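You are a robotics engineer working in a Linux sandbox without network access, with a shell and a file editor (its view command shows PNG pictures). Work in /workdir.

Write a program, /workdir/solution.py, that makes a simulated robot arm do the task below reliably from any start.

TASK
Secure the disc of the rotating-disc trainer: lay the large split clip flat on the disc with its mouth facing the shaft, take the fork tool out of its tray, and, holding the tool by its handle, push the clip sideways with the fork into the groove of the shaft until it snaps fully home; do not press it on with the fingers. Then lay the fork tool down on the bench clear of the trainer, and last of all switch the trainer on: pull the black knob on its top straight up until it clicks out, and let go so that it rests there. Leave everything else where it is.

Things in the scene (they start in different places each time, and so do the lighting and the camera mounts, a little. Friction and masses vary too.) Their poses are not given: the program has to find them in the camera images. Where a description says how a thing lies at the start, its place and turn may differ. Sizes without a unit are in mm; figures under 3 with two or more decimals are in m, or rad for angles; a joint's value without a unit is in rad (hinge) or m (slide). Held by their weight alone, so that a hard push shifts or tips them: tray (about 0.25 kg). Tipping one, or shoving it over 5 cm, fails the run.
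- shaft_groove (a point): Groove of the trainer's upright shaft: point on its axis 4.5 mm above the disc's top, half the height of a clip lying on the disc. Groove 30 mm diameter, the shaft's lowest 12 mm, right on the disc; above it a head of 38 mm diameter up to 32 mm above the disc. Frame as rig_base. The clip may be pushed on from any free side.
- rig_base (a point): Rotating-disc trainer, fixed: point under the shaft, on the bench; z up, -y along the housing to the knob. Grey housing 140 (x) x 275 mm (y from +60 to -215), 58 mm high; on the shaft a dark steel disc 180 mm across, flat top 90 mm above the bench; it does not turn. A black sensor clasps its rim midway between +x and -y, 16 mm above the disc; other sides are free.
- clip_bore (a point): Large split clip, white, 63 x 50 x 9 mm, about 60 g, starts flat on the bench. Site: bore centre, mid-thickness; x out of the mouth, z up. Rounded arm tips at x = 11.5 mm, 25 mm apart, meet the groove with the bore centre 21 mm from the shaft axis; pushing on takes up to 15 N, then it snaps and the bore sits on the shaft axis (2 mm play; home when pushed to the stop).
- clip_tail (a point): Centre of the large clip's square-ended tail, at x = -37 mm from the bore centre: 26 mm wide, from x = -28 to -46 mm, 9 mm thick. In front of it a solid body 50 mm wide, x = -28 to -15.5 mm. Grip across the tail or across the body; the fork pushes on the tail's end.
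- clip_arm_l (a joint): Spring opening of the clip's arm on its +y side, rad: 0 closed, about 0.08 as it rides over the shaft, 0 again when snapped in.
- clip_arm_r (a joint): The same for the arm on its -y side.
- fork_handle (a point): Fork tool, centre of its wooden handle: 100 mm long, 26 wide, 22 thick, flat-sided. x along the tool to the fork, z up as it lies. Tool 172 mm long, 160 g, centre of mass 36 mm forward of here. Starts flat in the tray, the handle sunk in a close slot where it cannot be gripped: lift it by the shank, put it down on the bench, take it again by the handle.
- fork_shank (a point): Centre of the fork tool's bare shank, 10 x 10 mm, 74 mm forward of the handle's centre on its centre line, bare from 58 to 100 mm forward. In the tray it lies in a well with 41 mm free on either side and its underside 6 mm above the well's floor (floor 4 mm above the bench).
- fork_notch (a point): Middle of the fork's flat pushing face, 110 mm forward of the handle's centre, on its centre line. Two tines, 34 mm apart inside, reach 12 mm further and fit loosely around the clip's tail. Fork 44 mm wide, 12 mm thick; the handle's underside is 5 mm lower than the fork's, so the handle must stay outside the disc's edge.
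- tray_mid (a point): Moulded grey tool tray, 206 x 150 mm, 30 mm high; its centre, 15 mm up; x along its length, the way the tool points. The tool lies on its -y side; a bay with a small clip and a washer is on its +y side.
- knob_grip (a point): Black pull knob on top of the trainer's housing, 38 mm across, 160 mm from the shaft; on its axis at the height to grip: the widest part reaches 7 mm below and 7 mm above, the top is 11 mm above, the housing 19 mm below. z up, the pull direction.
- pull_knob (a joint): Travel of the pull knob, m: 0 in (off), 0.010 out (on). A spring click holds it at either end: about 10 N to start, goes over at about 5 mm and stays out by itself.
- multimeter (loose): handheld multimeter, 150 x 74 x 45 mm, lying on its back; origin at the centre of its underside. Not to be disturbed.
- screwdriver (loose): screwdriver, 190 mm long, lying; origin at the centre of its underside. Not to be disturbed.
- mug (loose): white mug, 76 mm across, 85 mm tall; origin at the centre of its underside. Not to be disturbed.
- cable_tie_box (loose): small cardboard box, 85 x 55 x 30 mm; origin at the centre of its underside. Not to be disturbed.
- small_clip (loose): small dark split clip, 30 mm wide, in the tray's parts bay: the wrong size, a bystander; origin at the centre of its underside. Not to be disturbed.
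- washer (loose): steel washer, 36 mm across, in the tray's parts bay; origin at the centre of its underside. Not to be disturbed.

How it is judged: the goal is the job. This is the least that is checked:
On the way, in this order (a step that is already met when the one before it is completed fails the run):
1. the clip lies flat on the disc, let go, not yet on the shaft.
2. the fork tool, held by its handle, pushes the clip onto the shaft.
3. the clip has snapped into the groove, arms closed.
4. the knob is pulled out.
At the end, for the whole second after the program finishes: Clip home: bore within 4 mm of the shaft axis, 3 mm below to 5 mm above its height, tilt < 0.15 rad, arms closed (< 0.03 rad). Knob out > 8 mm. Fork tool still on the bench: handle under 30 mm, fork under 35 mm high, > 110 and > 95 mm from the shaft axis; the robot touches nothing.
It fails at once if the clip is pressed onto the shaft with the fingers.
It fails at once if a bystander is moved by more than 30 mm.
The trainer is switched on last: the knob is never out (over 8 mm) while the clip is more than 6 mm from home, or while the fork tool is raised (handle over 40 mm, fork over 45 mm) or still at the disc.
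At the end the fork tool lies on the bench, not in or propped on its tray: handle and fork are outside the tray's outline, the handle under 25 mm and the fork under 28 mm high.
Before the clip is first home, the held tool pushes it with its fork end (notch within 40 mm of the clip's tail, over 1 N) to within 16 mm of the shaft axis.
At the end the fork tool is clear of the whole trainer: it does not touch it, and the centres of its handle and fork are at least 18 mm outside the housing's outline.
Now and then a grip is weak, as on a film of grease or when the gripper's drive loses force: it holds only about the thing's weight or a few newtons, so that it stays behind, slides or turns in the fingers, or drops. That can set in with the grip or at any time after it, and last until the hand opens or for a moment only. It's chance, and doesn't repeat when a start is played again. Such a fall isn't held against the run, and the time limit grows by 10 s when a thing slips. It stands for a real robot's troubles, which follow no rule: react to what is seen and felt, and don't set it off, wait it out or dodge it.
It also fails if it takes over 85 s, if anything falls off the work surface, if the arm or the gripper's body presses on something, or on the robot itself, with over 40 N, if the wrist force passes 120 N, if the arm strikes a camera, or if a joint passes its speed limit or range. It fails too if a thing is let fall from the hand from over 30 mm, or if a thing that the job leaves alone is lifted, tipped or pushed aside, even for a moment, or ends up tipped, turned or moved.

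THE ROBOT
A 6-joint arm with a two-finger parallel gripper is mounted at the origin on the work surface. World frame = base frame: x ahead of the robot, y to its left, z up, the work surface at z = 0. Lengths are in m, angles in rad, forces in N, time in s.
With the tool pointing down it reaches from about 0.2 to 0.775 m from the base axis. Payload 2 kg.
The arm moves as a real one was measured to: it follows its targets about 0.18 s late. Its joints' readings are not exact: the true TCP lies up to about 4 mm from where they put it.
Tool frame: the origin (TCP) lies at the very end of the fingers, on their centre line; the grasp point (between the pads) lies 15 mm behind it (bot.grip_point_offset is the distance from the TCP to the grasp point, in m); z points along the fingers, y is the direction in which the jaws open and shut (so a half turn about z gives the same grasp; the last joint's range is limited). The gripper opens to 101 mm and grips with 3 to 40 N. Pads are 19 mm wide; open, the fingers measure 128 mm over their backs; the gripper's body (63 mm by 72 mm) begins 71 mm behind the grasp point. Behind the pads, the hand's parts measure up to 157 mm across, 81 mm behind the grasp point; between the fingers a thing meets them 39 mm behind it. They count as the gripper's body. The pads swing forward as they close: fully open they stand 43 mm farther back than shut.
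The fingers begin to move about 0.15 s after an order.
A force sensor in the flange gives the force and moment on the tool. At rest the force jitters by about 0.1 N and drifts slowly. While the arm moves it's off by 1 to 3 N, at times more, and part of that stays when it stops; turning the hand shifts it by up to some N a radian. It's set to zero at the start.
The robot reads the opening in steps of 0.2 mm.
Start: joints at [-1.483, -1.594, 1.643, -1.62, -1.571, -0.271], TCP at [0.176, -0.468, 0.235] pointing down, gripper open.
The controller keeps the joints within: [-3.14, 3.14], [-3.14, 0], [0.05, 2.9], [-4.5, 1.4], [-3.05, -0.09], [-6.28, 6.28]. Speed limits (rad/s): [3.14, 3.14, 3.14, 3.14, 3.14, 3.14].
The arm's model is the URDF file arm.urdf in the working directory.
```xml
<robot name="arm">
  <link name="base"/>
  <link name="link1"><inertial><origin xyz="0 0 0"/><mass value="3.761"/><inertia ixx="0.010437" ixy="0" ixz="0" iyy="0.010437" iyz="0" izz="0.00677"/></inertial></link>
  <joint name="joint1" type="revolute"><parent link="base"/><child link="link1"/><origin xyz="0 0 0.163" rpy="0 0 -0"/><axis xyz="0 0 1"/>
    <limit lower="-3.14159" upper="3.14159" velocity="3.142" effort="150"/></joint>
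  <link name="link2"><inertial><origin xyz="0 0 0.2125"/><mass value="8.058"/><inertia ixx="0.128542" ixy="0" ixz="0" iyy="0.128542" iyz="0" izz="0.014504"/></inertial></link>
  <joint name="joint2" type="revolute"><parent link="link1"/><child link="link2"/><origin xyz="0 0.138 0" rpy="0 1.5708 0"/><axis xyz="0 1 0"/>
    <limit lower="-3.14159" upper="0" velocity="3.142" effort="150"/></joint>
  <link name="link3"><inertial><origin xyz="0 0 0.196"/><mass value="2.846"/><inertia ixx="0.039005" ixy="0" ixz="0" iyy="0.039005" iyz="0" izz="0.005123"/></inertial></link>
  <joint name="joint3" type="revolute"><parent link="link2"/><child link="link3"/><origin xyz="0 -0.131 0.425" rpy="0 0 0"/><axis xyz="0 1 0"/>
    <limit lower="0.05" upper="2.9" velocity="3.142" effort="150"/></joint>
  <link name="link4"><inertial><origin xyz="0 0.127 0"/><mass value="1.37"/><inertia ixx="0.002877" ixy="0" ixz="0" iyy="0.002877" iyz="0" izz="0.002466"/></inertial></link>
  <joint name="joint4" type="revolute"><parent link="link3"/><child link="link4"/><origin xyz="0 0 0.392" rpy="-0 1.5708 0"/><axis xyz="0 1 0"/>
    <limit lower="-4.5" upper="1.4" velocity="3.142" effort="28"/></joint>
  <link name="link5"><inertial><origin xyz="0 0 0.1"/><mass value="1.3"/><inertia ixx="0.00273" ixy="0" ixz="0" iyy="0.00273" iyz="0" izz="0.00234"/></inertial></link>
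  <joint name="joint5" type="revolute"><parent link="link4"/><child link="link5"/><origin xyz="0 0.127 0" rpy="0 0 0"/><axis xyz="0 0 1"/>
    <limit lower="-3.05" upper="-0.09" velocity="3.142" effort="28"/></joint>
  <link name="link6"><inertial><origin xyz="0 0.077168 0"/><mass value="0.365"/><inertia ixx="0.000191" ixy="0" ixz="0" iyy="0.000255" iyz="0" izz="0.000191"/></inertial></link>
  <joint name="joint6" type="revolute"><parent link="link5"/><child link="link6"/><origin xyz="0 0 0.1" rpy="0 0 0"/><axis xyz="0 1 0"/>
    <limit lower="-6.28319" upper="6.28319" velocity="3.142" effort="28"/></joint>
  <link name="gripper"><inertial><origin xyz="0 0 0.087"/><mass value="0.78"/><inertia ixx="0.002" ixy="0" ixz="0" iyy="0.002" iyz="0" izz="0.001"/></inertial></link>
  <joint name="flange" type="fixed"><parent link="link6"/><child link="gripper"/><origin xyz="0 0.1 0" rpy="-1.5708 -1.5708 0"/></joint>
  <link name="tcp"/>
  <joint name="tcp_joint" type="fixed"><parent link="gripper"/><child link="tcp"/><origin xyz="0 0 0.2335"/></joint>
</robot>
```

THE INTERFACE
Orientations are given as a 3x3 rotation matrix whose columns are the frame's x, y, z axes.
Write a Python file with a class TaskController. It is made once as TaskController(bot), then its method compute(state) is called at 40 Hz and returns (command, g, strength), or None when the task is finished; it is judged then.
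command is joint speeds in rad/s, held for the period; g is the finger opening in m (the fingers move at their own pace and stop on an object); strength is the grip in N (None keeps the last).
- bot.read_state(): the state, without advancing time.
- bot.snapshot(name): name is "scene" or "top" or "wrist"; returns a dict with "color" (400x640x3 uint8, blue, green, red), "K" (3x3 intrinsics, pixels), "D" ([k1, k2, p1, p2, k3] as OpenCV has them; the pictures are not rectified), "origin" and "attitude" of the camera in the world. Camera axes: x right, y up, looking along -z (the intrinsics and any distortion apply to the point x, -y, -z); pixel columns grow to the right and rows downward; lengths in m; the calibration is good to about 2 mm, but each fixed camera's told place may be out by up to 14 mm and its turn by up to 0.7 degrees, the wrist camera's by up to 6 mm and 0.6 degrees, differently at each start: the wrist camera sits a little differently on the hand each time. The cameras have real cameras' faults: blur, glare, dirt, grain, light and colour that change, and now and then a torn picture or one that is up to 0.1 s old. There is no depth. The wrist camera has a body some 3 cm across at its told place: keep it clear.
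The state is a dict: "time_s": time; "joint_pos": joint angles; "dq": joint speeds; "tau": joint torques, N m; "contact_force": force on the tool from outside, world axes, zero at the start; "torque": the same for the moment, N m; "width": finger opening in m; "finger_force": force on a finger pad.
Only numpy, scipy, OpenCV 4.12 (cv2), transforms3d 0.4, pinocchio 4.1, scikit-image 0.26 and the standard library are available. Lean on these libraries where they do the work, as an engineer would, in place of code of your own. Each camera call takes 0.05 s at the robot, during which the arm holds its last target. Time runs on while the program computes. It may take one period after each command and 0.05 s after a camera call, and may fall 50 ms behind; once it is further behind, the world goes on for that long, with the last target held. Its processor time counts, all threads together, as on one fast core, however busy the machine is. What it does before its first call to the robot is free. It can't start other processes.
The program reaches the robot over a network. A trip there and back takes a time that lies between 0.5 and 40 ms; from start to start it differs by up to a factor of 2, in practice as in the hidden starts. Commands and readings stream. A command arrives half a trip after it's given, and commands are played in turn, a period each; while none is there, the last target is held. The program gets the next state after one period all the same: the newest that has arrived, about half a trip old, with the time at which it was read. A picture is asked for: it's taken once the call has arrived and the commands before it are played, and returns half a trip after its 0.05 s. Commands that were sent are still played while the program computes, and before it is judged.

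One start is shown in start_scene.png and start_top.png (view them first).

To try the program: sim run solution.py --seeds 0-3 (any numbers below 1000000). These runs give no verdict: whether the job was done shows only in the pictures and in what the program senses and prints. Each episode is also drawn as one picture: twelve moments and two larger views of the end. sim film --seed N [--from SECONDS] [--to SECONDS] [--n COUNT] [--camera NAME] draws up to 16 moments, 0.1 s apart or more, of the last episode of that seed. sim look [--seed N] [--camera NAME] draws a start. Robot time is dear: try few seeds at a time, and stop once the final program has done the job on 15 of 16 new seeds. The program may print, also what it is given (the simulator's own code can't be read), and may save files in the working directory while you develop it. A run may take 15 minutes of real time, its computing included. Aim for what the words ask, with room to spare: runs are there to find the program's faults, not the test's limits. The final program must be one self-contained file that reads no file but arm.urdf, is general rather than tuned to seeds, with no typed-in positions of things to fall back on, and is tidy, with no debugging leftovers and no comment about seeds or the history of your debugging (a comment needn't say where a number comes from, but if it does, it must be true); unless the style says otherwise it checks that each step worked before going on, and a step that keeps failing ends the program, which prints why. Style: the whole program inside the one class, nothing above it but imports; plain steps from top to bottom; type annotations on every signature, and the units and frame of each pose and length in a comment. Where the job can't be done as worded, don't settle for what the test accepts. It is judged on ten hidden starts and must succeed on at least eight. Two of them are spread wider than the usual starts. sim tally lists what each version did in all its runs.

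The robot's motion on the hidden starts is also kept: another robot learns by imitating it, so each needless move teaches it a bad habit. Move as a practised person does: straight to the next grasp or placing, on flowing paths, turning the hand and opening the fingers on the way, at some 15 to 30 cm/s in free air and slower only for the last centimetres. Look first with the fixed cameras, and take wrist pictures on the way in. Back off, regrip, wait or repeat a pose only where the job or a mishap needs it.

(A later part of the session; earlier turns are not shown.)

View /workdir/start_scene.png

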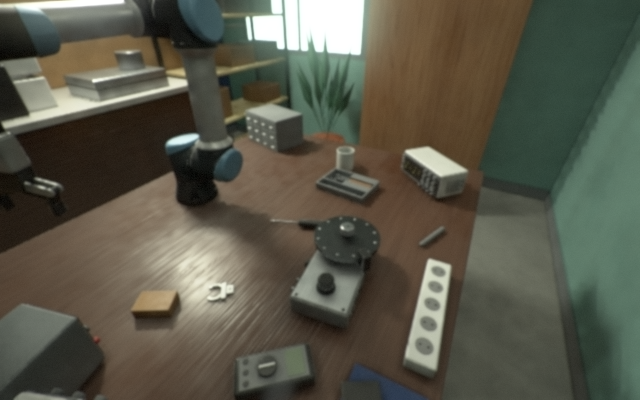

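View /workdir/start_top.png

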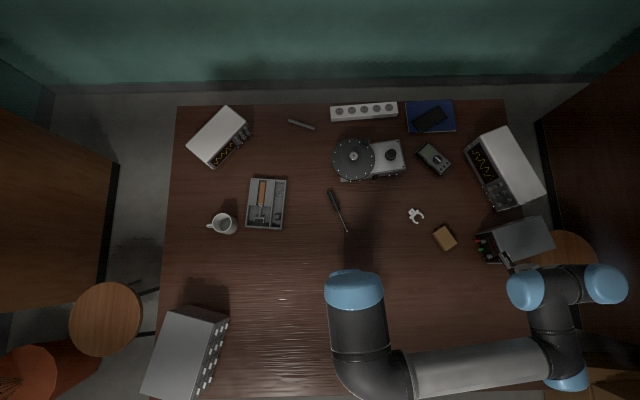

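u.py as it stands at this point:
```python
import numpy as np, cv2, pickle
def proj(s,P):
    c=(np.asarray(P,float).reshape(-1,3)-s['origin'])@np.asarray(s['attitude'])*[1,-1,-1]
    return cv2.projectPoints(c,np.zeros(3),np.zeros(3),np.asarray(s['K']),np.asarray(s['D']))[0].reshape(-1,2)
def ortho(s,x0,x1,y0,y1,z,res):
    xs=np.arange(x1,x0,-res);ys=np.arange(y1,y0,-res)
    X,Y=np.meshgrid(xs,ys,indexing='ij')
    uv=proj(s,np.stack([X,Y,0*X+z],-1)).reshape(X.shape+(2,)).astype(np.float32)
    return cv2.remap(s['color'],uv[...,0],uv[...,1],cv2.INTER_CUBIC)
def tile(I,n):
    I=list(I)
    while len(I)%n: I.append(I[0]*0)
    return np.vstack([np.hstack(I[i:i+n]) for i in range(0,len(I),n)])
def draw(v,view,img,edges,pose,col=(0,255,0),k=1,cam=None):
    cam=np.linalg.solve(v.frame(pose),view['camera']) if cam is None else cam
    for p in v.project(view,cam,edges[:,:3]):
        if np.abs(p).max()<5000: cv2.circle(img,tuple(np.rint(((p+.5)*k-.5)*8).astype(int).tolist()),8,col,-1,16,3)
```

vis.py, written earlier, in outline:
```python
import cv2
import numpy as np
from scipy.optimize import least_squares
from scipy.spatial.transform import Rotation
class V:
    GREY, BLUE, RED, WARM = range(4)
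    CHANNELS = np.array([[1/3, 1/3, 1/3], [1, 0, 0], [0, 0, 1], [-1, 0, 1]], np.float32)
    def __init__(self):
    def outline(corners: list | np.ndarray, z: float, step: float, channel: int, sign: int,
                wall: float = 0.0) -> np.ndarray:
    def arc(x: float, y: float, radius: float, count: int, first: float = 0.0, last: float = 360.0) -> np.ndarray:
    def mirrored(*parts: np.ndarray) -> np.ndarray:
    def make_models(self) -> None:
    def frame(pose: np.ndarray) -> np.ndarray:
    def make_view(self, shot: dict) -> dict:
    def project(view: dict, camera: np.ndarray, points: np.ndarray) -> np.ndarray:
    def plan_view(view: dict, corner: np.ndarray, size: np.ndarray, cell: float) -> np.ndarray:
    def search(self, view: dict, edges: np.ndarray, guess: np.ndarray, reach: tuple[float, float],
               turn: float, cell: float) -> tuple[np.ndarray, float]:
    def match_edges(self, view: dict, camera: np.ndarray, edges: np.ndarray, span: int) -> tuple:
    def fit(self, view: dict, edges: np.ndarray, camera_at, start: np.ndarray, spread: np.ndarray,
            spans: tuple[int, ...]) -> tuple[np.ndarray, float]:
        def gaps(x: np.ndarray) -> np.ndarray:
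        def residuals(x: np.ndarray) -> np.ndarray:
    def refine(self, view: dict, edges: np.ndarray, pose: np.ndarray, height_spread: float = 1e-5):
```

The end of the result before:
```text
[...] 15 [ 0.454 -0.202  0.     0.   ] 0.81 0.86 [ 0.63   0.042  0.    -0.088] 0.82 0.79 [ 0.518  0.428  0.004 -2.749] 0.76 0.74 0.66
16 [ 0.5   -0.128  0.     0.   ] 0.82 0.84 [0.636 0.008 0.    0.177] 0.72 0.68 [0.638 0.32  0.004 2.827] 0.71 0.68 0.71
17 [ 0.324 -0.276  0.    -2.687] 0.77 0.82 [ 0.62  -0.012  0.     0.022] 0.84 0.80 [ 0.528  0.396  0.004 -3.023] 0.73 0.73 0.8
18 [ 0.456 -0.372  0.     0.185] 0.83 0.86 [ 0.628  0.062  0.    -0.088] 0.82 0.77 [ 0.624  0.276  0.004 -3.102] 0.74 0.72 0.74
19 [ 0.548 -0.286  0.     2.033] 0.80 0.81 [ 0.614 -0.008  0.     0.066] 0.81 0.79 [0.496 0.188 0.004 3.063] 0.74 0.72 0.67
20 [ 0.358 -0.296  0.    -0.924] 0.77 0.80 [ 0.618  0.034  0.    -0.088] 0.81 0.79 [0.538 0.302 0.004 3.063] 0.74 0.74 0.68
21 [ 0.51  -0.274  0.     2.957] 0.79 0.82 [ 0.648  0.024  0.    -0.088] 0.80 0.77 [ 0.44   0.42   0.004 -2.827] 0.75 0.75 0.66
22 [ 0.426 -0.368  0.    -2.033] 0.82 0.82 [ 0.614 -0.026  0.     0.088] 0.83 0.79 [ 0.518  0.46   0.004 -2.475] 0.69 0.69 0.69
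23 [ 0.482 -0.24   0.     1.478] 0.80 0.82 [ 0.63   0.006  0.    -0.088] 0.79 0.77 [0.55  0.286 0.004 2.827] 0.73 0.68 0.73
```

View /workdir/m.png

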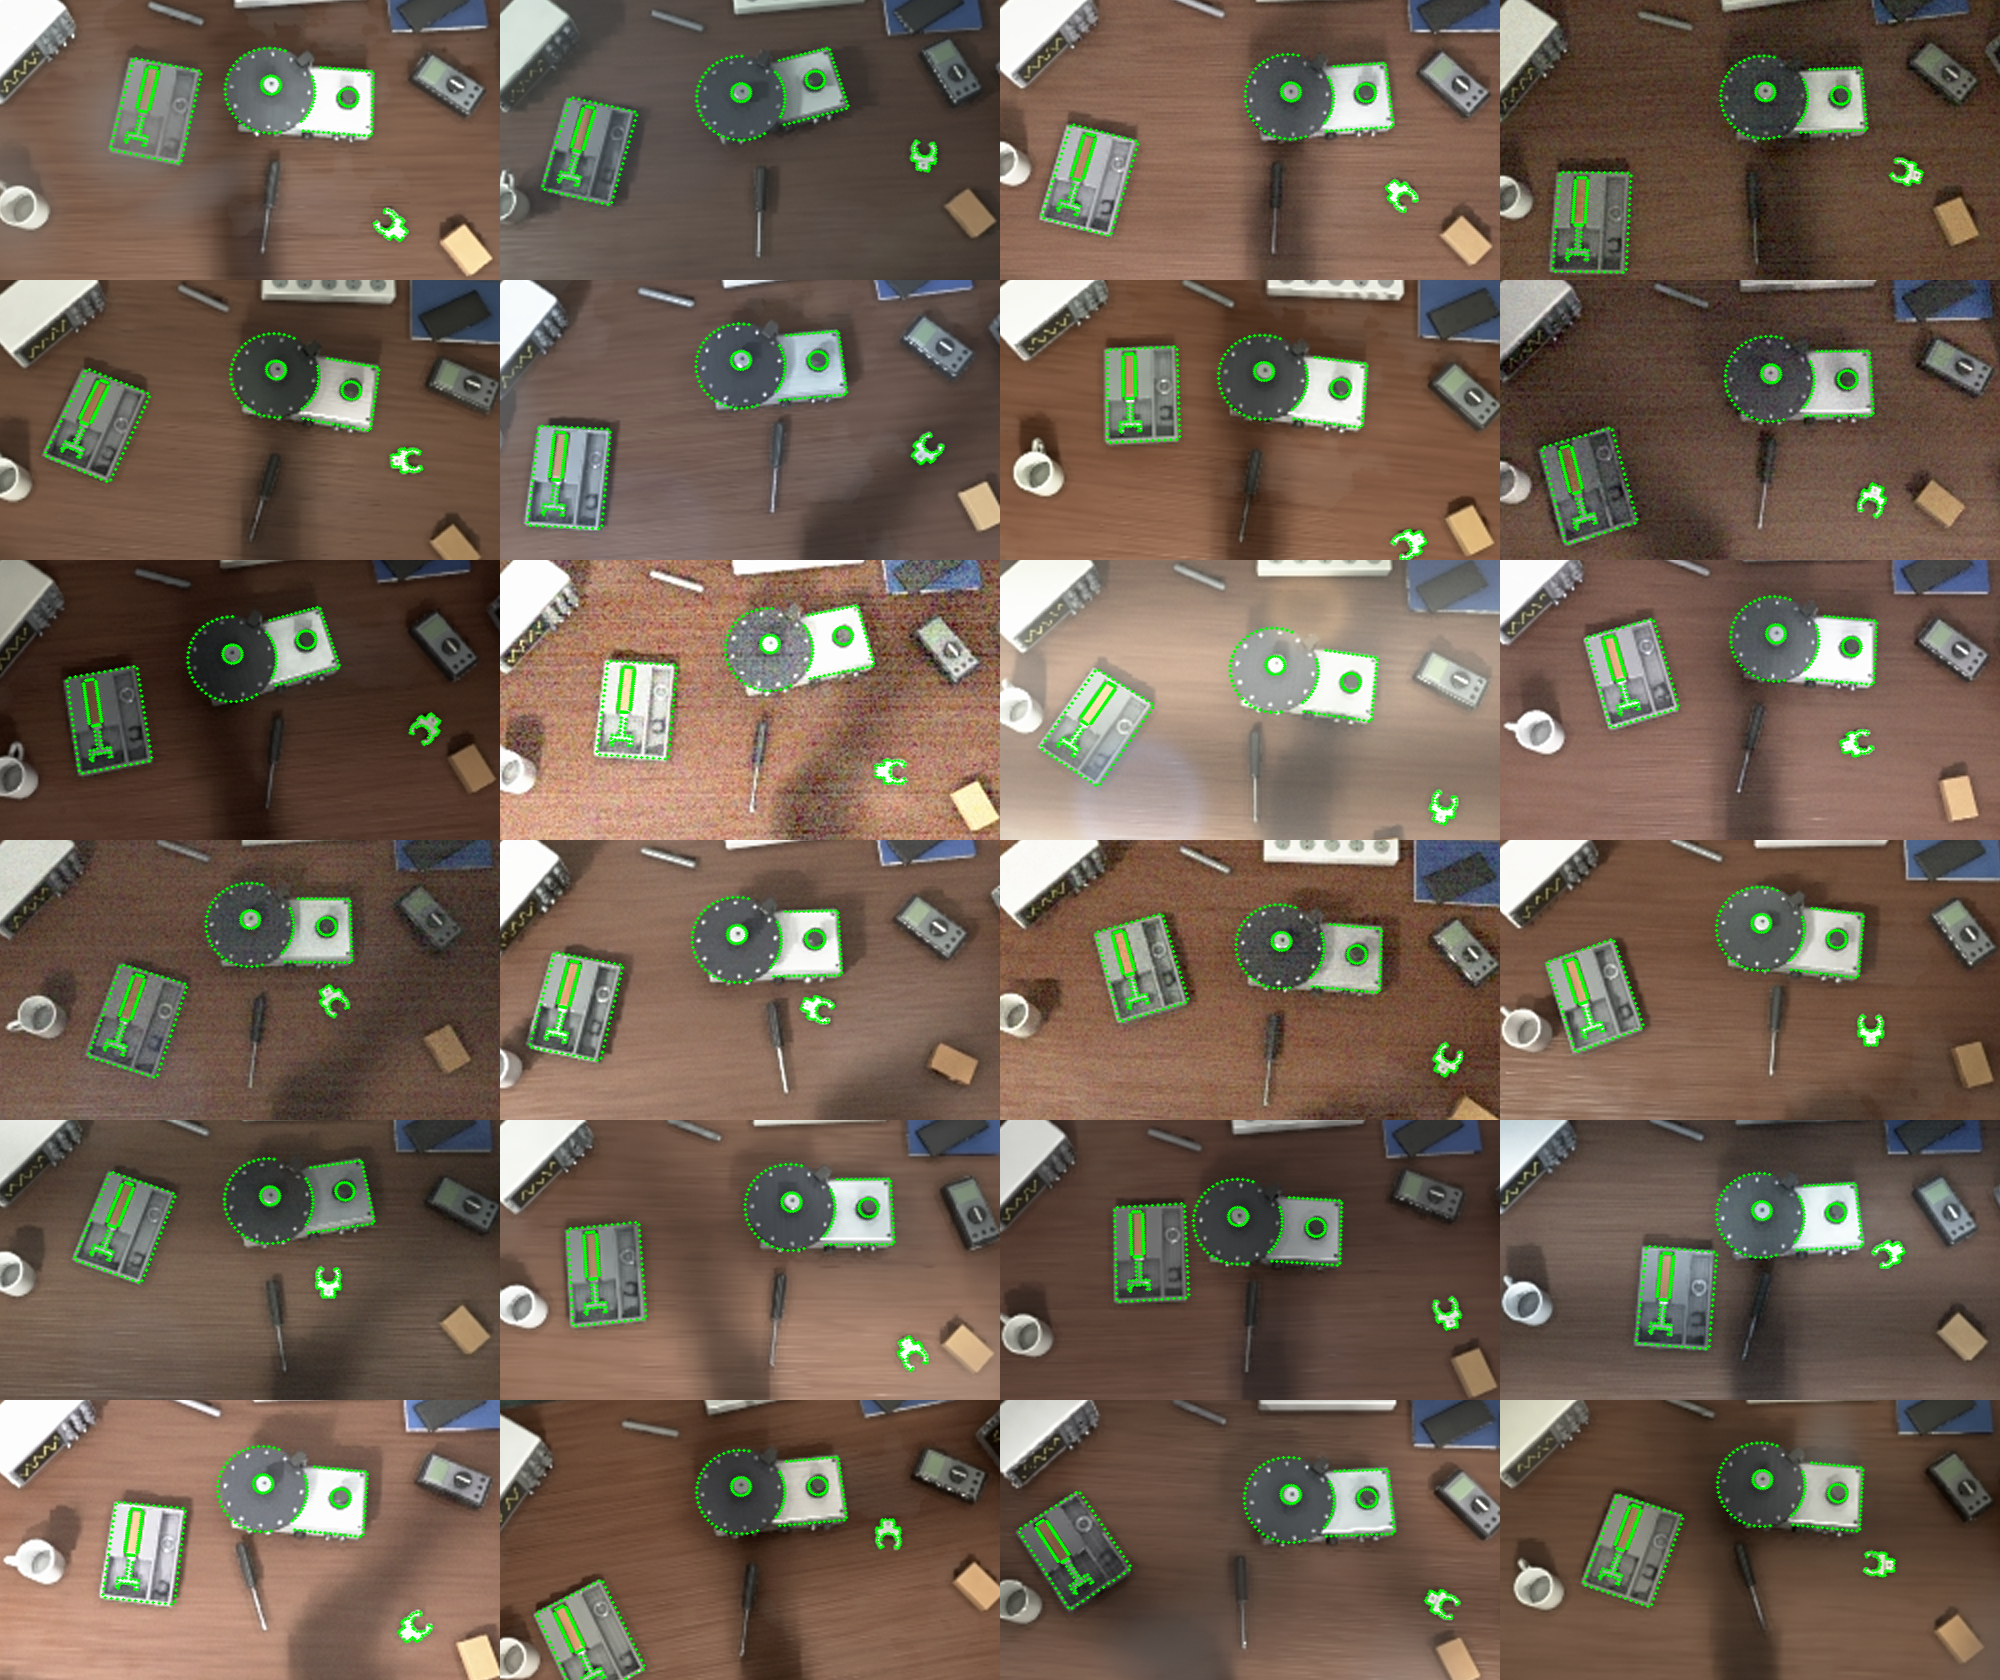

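```bash
cd /workdir; cat > t2.py <<'E'
from u import *; from vis import *; import time, pinocchio as pin
cv2.setNumThreads(1); np.set_printoptions(suppress=True,linewidth=150)
v=V();I=[];X=[];R=[]
m=pin.buildModelFromUrdf('arm.urdf');d=m.createData()
C={}
for k in range(24):
    p=pickle.load(open(f'd/p_{k}.pkl','rb'));view=v.make_view(p['wrist']);t=time.process_time()
    pin.framesForwardKinematics(m,d,p['st']['joint_pos']);T=d.oMf[m.getFrameId('tcp')].homogeneous
    told=np.linalg.solve(T,view['camera'])
    def corr(x):
        M=np.eye(4);M[:3,:3]=Rotation.from_rotvec(x[3:]).as_matrix();M[:3,3]=x[:3];return M
    def at(x): return told@corr(x)
    x,q=v.fit(view,v.finger_edges,at,np.zeros(6),np.array([.003]*3+[.004]*3),(20,14,8,4,3,2))
    print(k,(x*1000).round(1),round(q,2),round(time.process_time()-t,3));X.append(x);C[k]=corr(x)
    pts,f,n,w=v.match_edges(view,at(x),v.finger_edges,2)
    if len(pts)==len(v.finger_edges):R.append(np.sum((f-v.project(view,at(x),pts))*n,1))
    im=p['wrist']['color'].copy();draw(v,view,im,v.finger_edges,None,cam=at(x));I.append(im[240:380,140:620])
print(np.mean(X,0)*1000,np.std(X,0)*1000);print(np.c_[v.finger_edges[:,:3]*1000,np.median(R,0),np.std(R,0)].round(2)[::3])
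cv2.imwrite('m.png',tile(I,4))
L,P=pickle.load(open('d/survey.pkl','rb'));I=[]
for i in (7,8,9,10,11,12,13,14,0,1,11):
    view=v.make_view(P[i][1]);view['camera']=view['camera']@C[2];im=P[i][1]['color'].copy();t=time.process_time()
    e,g={'rig':(v.rig_edges,[0.608,-0.028,0,.089]),'tray':(v.tool_edges,[0.484,0.4,0.004,2.906]),'clip':(v.clip_edges,[0.41,-0.282,0,-2.402])}[P[i][0] if len(I)<10 else 'clip']
    a,s=v.search(view,e[::2],np.array(g),(.035,.035),.15,.002);t1=time.process_time()
    b,q=v.refine(view,e,a);t2=time.process_time();c,q2=v.refine(view,e,a,.005)
    print(i,a.round(4),round(s,2),(b*1000).round(1),round(q,2),(c*1000).round(1),round(q2,2),round(t1-t,3),round(t2-t1,3));draw(v,view,im,e,b);I.append(im)
cv2.imwrite('m2.png',tile(I,3))
E
python t2.py
```

View /workdir/m2.png

```text
0 [-2.5  1.  -1.3 25.8 -3.4  3. ] 0.73 0.048
1 [ 4.   2.1 -0.7 23.3 -5.2  4.7] 0.92 0.042
2 [-1.1  3.7  1.1 21.1 -2.1  2.5] 0.78 0.053
3 [-1.4 -0.  -3.4 20.  -5.2 -3.6] 0.77 0.043
4 [-0.9  5.8 -5.3 16.5 -0.9  5. ] 0.77 0.04
5 [-2.7  6.2 -2.5  3.8 -2.  -3.2] 0.91 0.043
6 [ 0.8  2.4  0.1 13.1 -2.2  4.2] 0.8 0.037
7 [ -0.9   2.3   2.   19.8 -10.1   4.6] 0.78 0.023
8 [ 2.   2.1 -0.4 19.  -7.5 -1.9] 0.84 0.022
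9 [-2.7  2.   0.2  8.5 -7.9 -0.5] 0.84 0.023
10 [-3.   0.6 -4.4 25.2  0.  -1.3] 0.77 0.023
11 [ 3.1  1.4 -5.1 19.9 -0.8  6.1] 0.82 0.023
12 [-4.3  1.8  1.5 11.3 -2.5 -3. ] 0.78 0.022
13 [-1.1  3.4  2.7  9.9  0.  -1.5] 0.91 0.024
14 [  1.7  -0.6   0.7  17.8 -11.8   2.9] 0.82 0.024
15 [ 4.4  3.5  2.4 19.1 -1.3  2.5] 0.82 0.024
16 [-2.7  0.8 -0.7 16.7  0.6 -0.2] 0.78 0.023
17 [ 0.6  4.9  3.5 10.4 -6.7 -5.7] 0.8 0.021
18 [ 2.   1.4 -1.6 12.5 -2.8 -6.6] 0.82 0.022
19 [-1.   4.1  0.8 23.7 -2.2  3. ] 0.77 0.023
20 [-1.4  0.1  0.9 24.2 -6.9 -4.1] 0.76 0.024
21 [ 0.   4.6  0.9 14.4 -9.   0.8] 0.78 0.023
22 [-1.3  0.1 -4.   5.6 -0.5  6. ] 0.77 0.022
23 [-1.2  1.7  2.7 23.4 -5.4 -3.9] 0.74 0.022
[-0.40131124  2.30834041 -0.40972845 16.86554221 -3.98907303  0.40280576] [2.24693864 1.82241375 2.51847447 6.18451749 3.42601857 3.77041545]
[[  8.    64.   -73.    -0.05   0.25]
 [  8.    64.   -67.    -0.08   0.34]
 [  8.    64.   -61.     0.07   0.28]
 [  8.    64.   -55.     0.04   0.21]
 [  8.    64.   -49.     0.01   0.21]
 [  8.    61.5  -43.    -0.04   0.19]
 [  8.    58.5  -43.    -0.03   0.18]
 [  4.92  50.5  -43.    -1.11   0.71]
 [ -1.58  50.5  -43.    -1.04   0.7 ]
 [ -8.5   50.5  -47.    -1.75   1.68]
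 [ -8.5   50.5  -53.    -1.75   1.35]
 [ -8.5   50.5  -59.    -1.75   1.07]
 [  8.    32.5  -84.87  -0.07   0.32]
 [  8.    23.5  -87.2    0.6    0.33]
 [  8.    14.5  -89.53   1.25   1.02]
 [  8.   -14.5  -89.53   0.54   0.4 ]
 [  8.   -23.5  -87.2   -0.55   0.47]
 [  8.   -32.5  -84.87  -1.37   0.48]
 [  8.   -57.5  -43.     0.06   0.32]
 [  8.   -60.5  -43.     0.02   0.26]
 [  8.   -64.   -47.     1.09   0.62]
 [  8.   -64.   -53.     0.52   0.44]
 [  8.   -64.   -59.     0.22   0.3 ]
 [  8.   -64.   -65.    -0.43   0.4 ]
 [  8.   -64.   -71.    -0.56   0.38]]
7 [ 0.612 -0.014  0.    -0.061] 0.46 [611.6 -14.   -0.  -84.3] 0.79 [611.7 -13.8  -1.8 -83.9] 0.87 0.046 0.01
8 [ 0.612 -0.012  0.    -0.061] 0.39 [611.6 -12.6  -0.  -83.9] 0.73 [611.7 -12.4  -1.5 -83.4] 0.81 0.044 0.011
9 [ 0.614 -0.012  0.    -0.061] 0.33 [614.2 -13.   -0.  -73.9] 0.24 [614.1 -12.8  -1.7 -76.4] 0.29 0.045 0.012
10 [ 0.612 -0.016  0.    -0.061] 0.56 [613.6 -14.4  -0.  -84.9] 0.43 [613.7 -13.9  -3.  -86. ] 0.52 0.046 0.013
11 [ 0.61  -0.018  0.    -0.061] 0.54 [611.8 -18.1  -0.  -80.8] 0.74 [611.6 -18.1  -0.9 -80.9] 0.72 0.049 0.012
12 [0.448 0.386 0.004 2.981] 0.49 [ 446.   388.7    4.  3005.9] 0.65 [ 447.5  388.7   -1.9 3001.8] 0.72 0.006 0.009
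13 [0.448  0.388  0.004  2.9435] 0.49 [ 446.8  388.9    4.  3003.8] 0.52 [ 452.   388.2   -9.9 3007.1] 0.96 0.006 0.009
14 [0.448  0.388  0.004  3.0185] 0.71 [ 446.9  387.6    4.  3008. ] 0.57 [ 447.1  387.5   -0.4 3002.5] 0.66 0.006 0.011
0 [ 0.442 -0.292  0.    -2.252] 0.32 [  443.   -292.3     0.  -2179. ] 0.25 [  443.   -292.4     9.4 -2208.7] 0.29 0.002 0.01
1 [ 0.442 -0.29   0.    -2.252] 0.26 [  442.2  -290.5     0.  -2231.3] 0.18 [  442.7  -290.7     4.5 -2241. ] 0.2 0.002 0.01
11 [ 0.432 -0.306  0.    -2.402] 0.41 [  431.6  -304.8     0.  -2410.2] 0.32 [  413.6  -336.4   -36.5 -2352.6] 0.34 0.002 0.009
```

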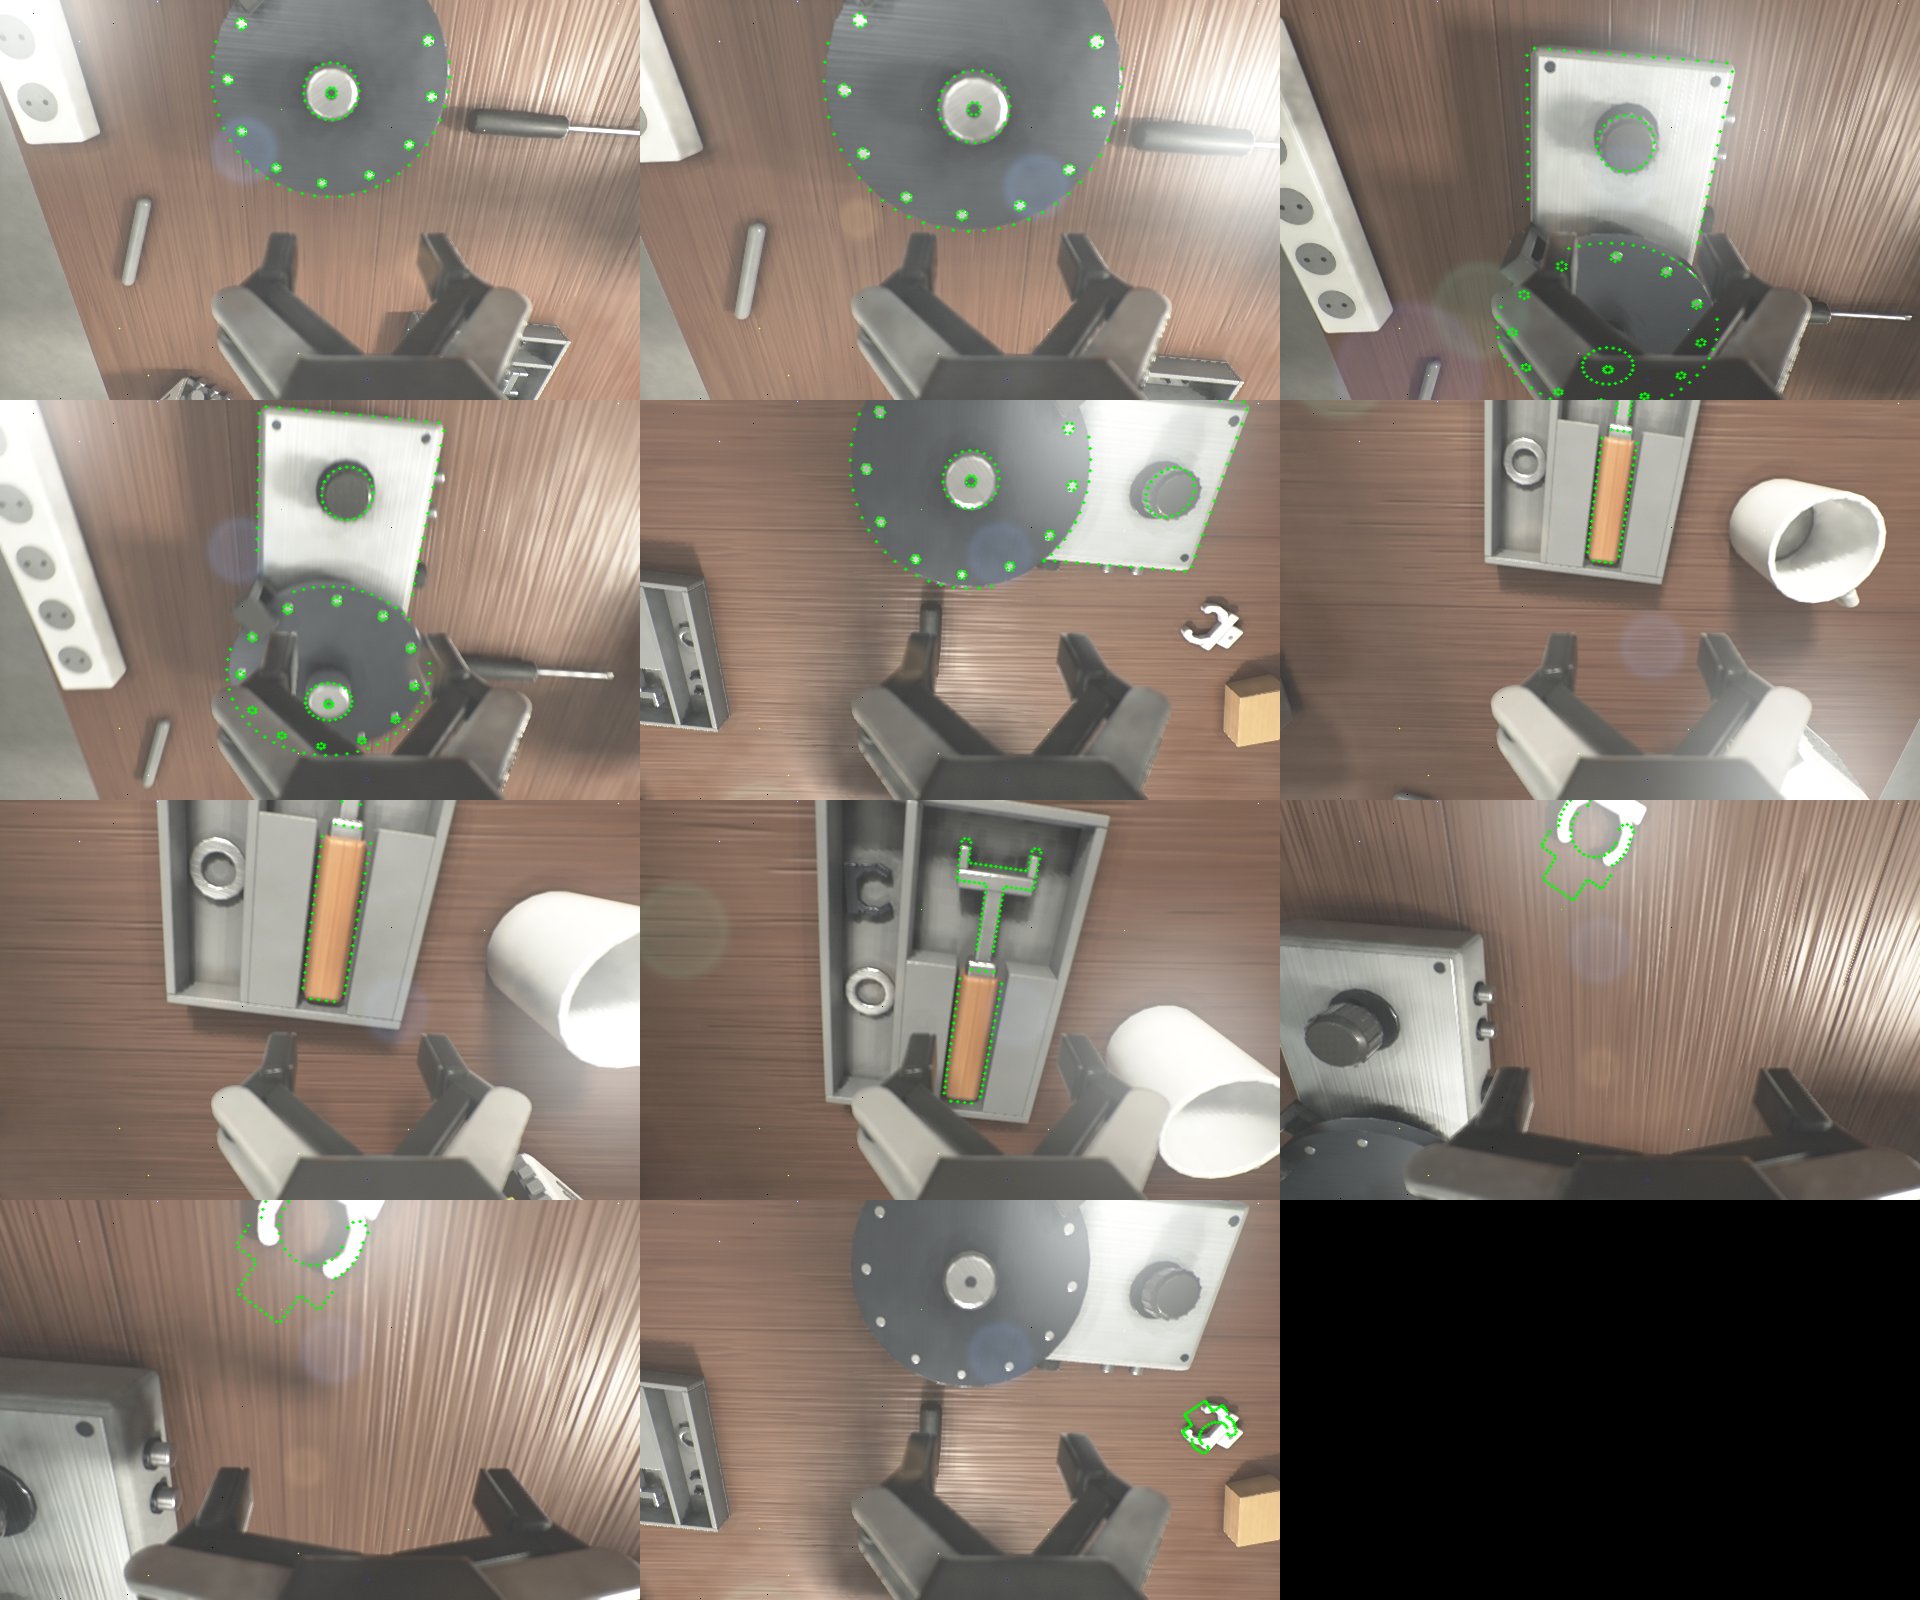

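```bash
cd /workdir; cat > t3.py <<'E'
from u import *; from vis import *; import time, pinocchio as pin,glob
cv2.setNumThreads(1); np.set_printoptions(suppress=True,linewidth=150)
v=V()
m=pin.buildModelFromUrdf('arm.urdf');d=m.createData()
P=[pickle.load(open(f,'rb')) for f in sorted(glob.glob('d/p_*.pkl'),key=lambda f:int(f[4:-4]))]
W=[v.make_view(p['wrist']) for p in P]
pin.framesForwardKinematics(m,d,P[0]['st']['joint_pos']);T=d.oMf[m.getFrameId('tcp')].homogeneous
told=np.linalg.solve(T,W[0]['camera'])
def corr(x):
    M=np.eye(4);M[:3,:3]=Rotation.from_rotvec(x[3:]).as_matrix();M[:3,3]=x[:3];return M
def at(x): return told@corr(x)
S=np.array([[(8,64,-72),(8,64,-46)],[(8,63,-43),(8,56,-43)],[(6,50.5,-43),(-7,50.5,-43)],[(-8.5,50.5,-46),(-8.5,50.5,-58)],[(8,37,-83.7),(8,13,-90)],[(8,-13,-90),(8,-37,-83.7)],[(8,-56,-43),(8,-63,-43)],[(8,-64,-46),(8,-64,-72)]],float)
AX=[1,2,1,1,2,2,2,1];ST=[2,1,2,2,3,3,1,2]
for it in range(7):
    parts=[v.outline(s,0,st,v.RED,-1) for s,st in zip(S,ST)];E=np.vstack(parts)
    F=[v.fit(w,E,at,np.zeros(6),np.array([.002]*3+[.0015]*3),(20,14,8,4,3,2)) for w in W];X=np.array([f[0] for f in F]);mu=X.mean(0)
    D=[]
    for w,x in zip(W,X):
        pts,f,n,wt=v.match_edges(w,at(x),E,3)
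        if len(pts)<len(E): continue
        ax=np.concatenate([[a]*len(p) for a,p in zip(AX,parts)]);c=at(x-mu)
        r=np.sum((f-v.project(w,c,pts))*n,1);g=np.sum((v.project(w,c,pts+np.eye(3)[ax]*.001)-v.project(w,c,pts))*n,1);D.append(r/g)
    D=np.array(D);i=0;sd=[]
    for s,a,p in zip(S,AX,parts):
        dd=np.median(D[:,i:i+len(p)],0);sd.append(D[:,i:i+len(p)].mean(1).std());i+=len(p);u=(np.arange(len(p))+.5)/len(p)
        s[:,a]+=np.polyval(np.polyfit(u,dd,1 if len(p)>7 else 0),[0,1])
    print((mu*1000).round(2),(X.std(0)*1000).round(2),np.round([f[1] for f in F],2).min(),np.round(sd,2))
print(S.round(1).tolist());print(np.c_[X*1000,[f[1] for f in F]].round(1))
I=[]
for w,p,x in zip(W,P,X):
    im=p['wrist']['color'].copy();draw(v,w,im,E,None,cam=at(x));I.append(im[240:380,140:620])
cv2.imwrite('m.png',tile(I[:40],4))
L,Q=pickle.load(open('d/survey.pkl','rb'))
for i in (7,8,9,10,11,12,13,14):
    view=v.make_view(Q[i][1]);view['camera']=view['camera']@corr(X[3])
    e,g={'rig':(v.rig_edges,[0.626,-0.012,0,-.066]),'tray':(v.tool_edges,[0.458,0.392,0.004,3.02])}[Q[i][0]]
    a,s=v.search(view,e[::2],np.array(g),(.035,.035),.15,.002)
    b,q=v.refine(view,e,a);c,q2=v.refine(view,e,a,.005)
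    print(i,round(s,2),(b*1000).round(1),round(q,2),(c*1000).round(1),round(q2,2))
E
python t3.py
```

View /workdir/m.png

```text
[-1.01  1.73 -0.11 12.74 -0.34 -0.24] [2.2  1.79 2.56 6.72 0.29 3.75] 0.74 [0.05 0.1  0.27 0.76 0.11 0.14 0.12 0.06]
[ 0.07  0.18 -0.08  1.34 -0.16  0.29] [2.17 2.01 2.56 3.47 0.37 3.42] 0.9 [0.06 0.13 0.16 0.43 0.07 0.14 0.21 0.04]
[ 0.01 -0.03  0.   -0.14 -0.09  0.05] [2.18 1.98 2.55 3.6  0.44 3.37] 0.9 [0.09 0.15 0.12 0.38 0.06 0.12 0.23 0.06]
[ 0.01 -0.04 -0.01 -0.24 -0.06  0.06] [2.18 1.98 2.54 3.47 0.4  3.41] 0.87 [0.09 0.15 0.12 0.38 0.06 0.12 0.2  0.05]
[ 0.03 -0.01  0.01 -0.08 -0.1   0.06] [2.17 2.   2.54 3.31 0.41 3.43] 0.88 [0.09 0.14 0.12 0.38 0.07 0.12 0.22 0.04]
[ 0.02 -0.04 -0.02 -0.25 -0.12  0.07] [2.18 1.99 2.54 3.56 0.4  3.48] 0.9 [0.09 0.15 0.12 0.38 0.06 0.12 0.21 0.06]
[ 0.02 -0.03 -0.02 -0.14 -0.11  0.17] [2.17 1.98 2.54 3.43 0.4  3.52] 0.88 [0.09 0.14 0.12 0.38 0.06 0.12 0.2  0.06]
[[[8.0, 65.2, -72.0], [8.0, 65.0, -46.0]], [[8.0, 63.0, -43.7], [8.0, 56.0, -43.7]], [[6.0, 52.3, -43.0], [-7.0, 52.3, -43.0]], [[-8.5, 50.2, -46.0], [-8.5, 50.2, -58.0]], [[8.0, 37.0, -84.0], [8.0, 13.0, -89.2]], [[8.0, -13.0, -89.1], [8.0, -37.0, -84.1]], [[8.0, -56.0, -43.5], [8.0, -63.0, -43.5]], [[8.0, -63.3, -46.0], [8.0, -62.7, -72.0]]]
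[[-2.  -1.9 -0.7  4.6 -0.4  2.9  1. ]
 [ 4.  -0.9 -0.4  1.7  0.2  3.2  0.9]
 [-0.3  0.9  1.3  1.1  0.3  2.5  1. ]
 [-1.2 -2.5 -2.8  2.1 -0.4 -4.6  1. ]
 [ 0.   3.5 -5.1  0.4 -0.3  5.4  1. ]
 [-2.   4.5 -2.3 -8.9 -0.2 -2.2  0.9]
 [ 1.6  0.6  0.2 -0.4 -0.1  4.3  1. ]
 [-1.8 -0.1  2.5  1.6 -0.4  2.2  1. ]
 [ 1.9 -0.5  0.   0.2 -0.2 -3.2  1. ]
 [-2.8 -0.3  0.8 -7.5  0.1  0.5  1. ]
 [-2.  -1.9 -4.1  7.  -0.9 -1.7  1. ]
 [ 3.9 -1.4 -4.9  0.3  0.4  5.4  1. ]
 [-3.4  0.1  1.7 -1.7 -1.  -2.3  1. ]
 [ 0.1  1.4  3.  -4.8  0.4  0.   0.9]
 [ 0.8 -2.8  1.3  0.4 -0.3  1.1  1. ]
 [ 5.2  1.   2.5  0.6  0.1  1.9  1. ]
 [-1.4 -1.6 -0.4 -0.3  0.6  2.4  0.9]
 [ 0.7  3.3  4.  -1.6 -0.2 -6.3  1. ]
 [ 2.6 -0.7 -1.4 -2.6  0.4 -5.8  1. ]
 [-0.3  1.2  1.2  2.8  0.2  2.8  1. ]
 [-1.4 -3.1  1.8  0.5  0.1 -3.9  1. ]
 [-0.3  2.6  1.4 -0.4 -0.3  0.   1. ]
 [-0.6 -0.9 -3.5 -2.3 -0.3  4.2  1. ]
 [-0.9 -0.9  3.2  4.1 -0.6 -4.7  1. ]]
7 0.46 [612.  -15.6   0.  -77.1] 0.9 [612.  -15.7   0.4 -77.1] 0.9
8 0.49 [611.9 -15.2   0.  -76.3] 0.86 [611.9 -15.4   0.8 -76.8] 0.88
9 0.33 [614.1 -14.2   0.  -84.1] 0.29 [613.9 -14.1  -0.1 -82.6] 0.29
10 0.64 [612.8 -15.2   0.  -78.2] 0.6 [612.7 -15.2   0.1 -78. ] 0.62
11 0.6 [613.2 -17.9   0.  -78.6] 0.75 [613.4 -17.8   1.1 -77.8] 0.77
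12 0.5 [ 444.9  388.7    4.  3008.1] 0.68 [ 451.6  388.2  -16.3 3012.8] 0.92
13 0.5 [ 444.1  388.3    4.  2992.9] 0.51 [ 448.9  388.3   -6.3 3006.2] 0.67
14 0.74 [ 447.5  387.4    4.  3012.9] 0.77 [ 447.7  387.5    1.5 3011.5] 0.79
```

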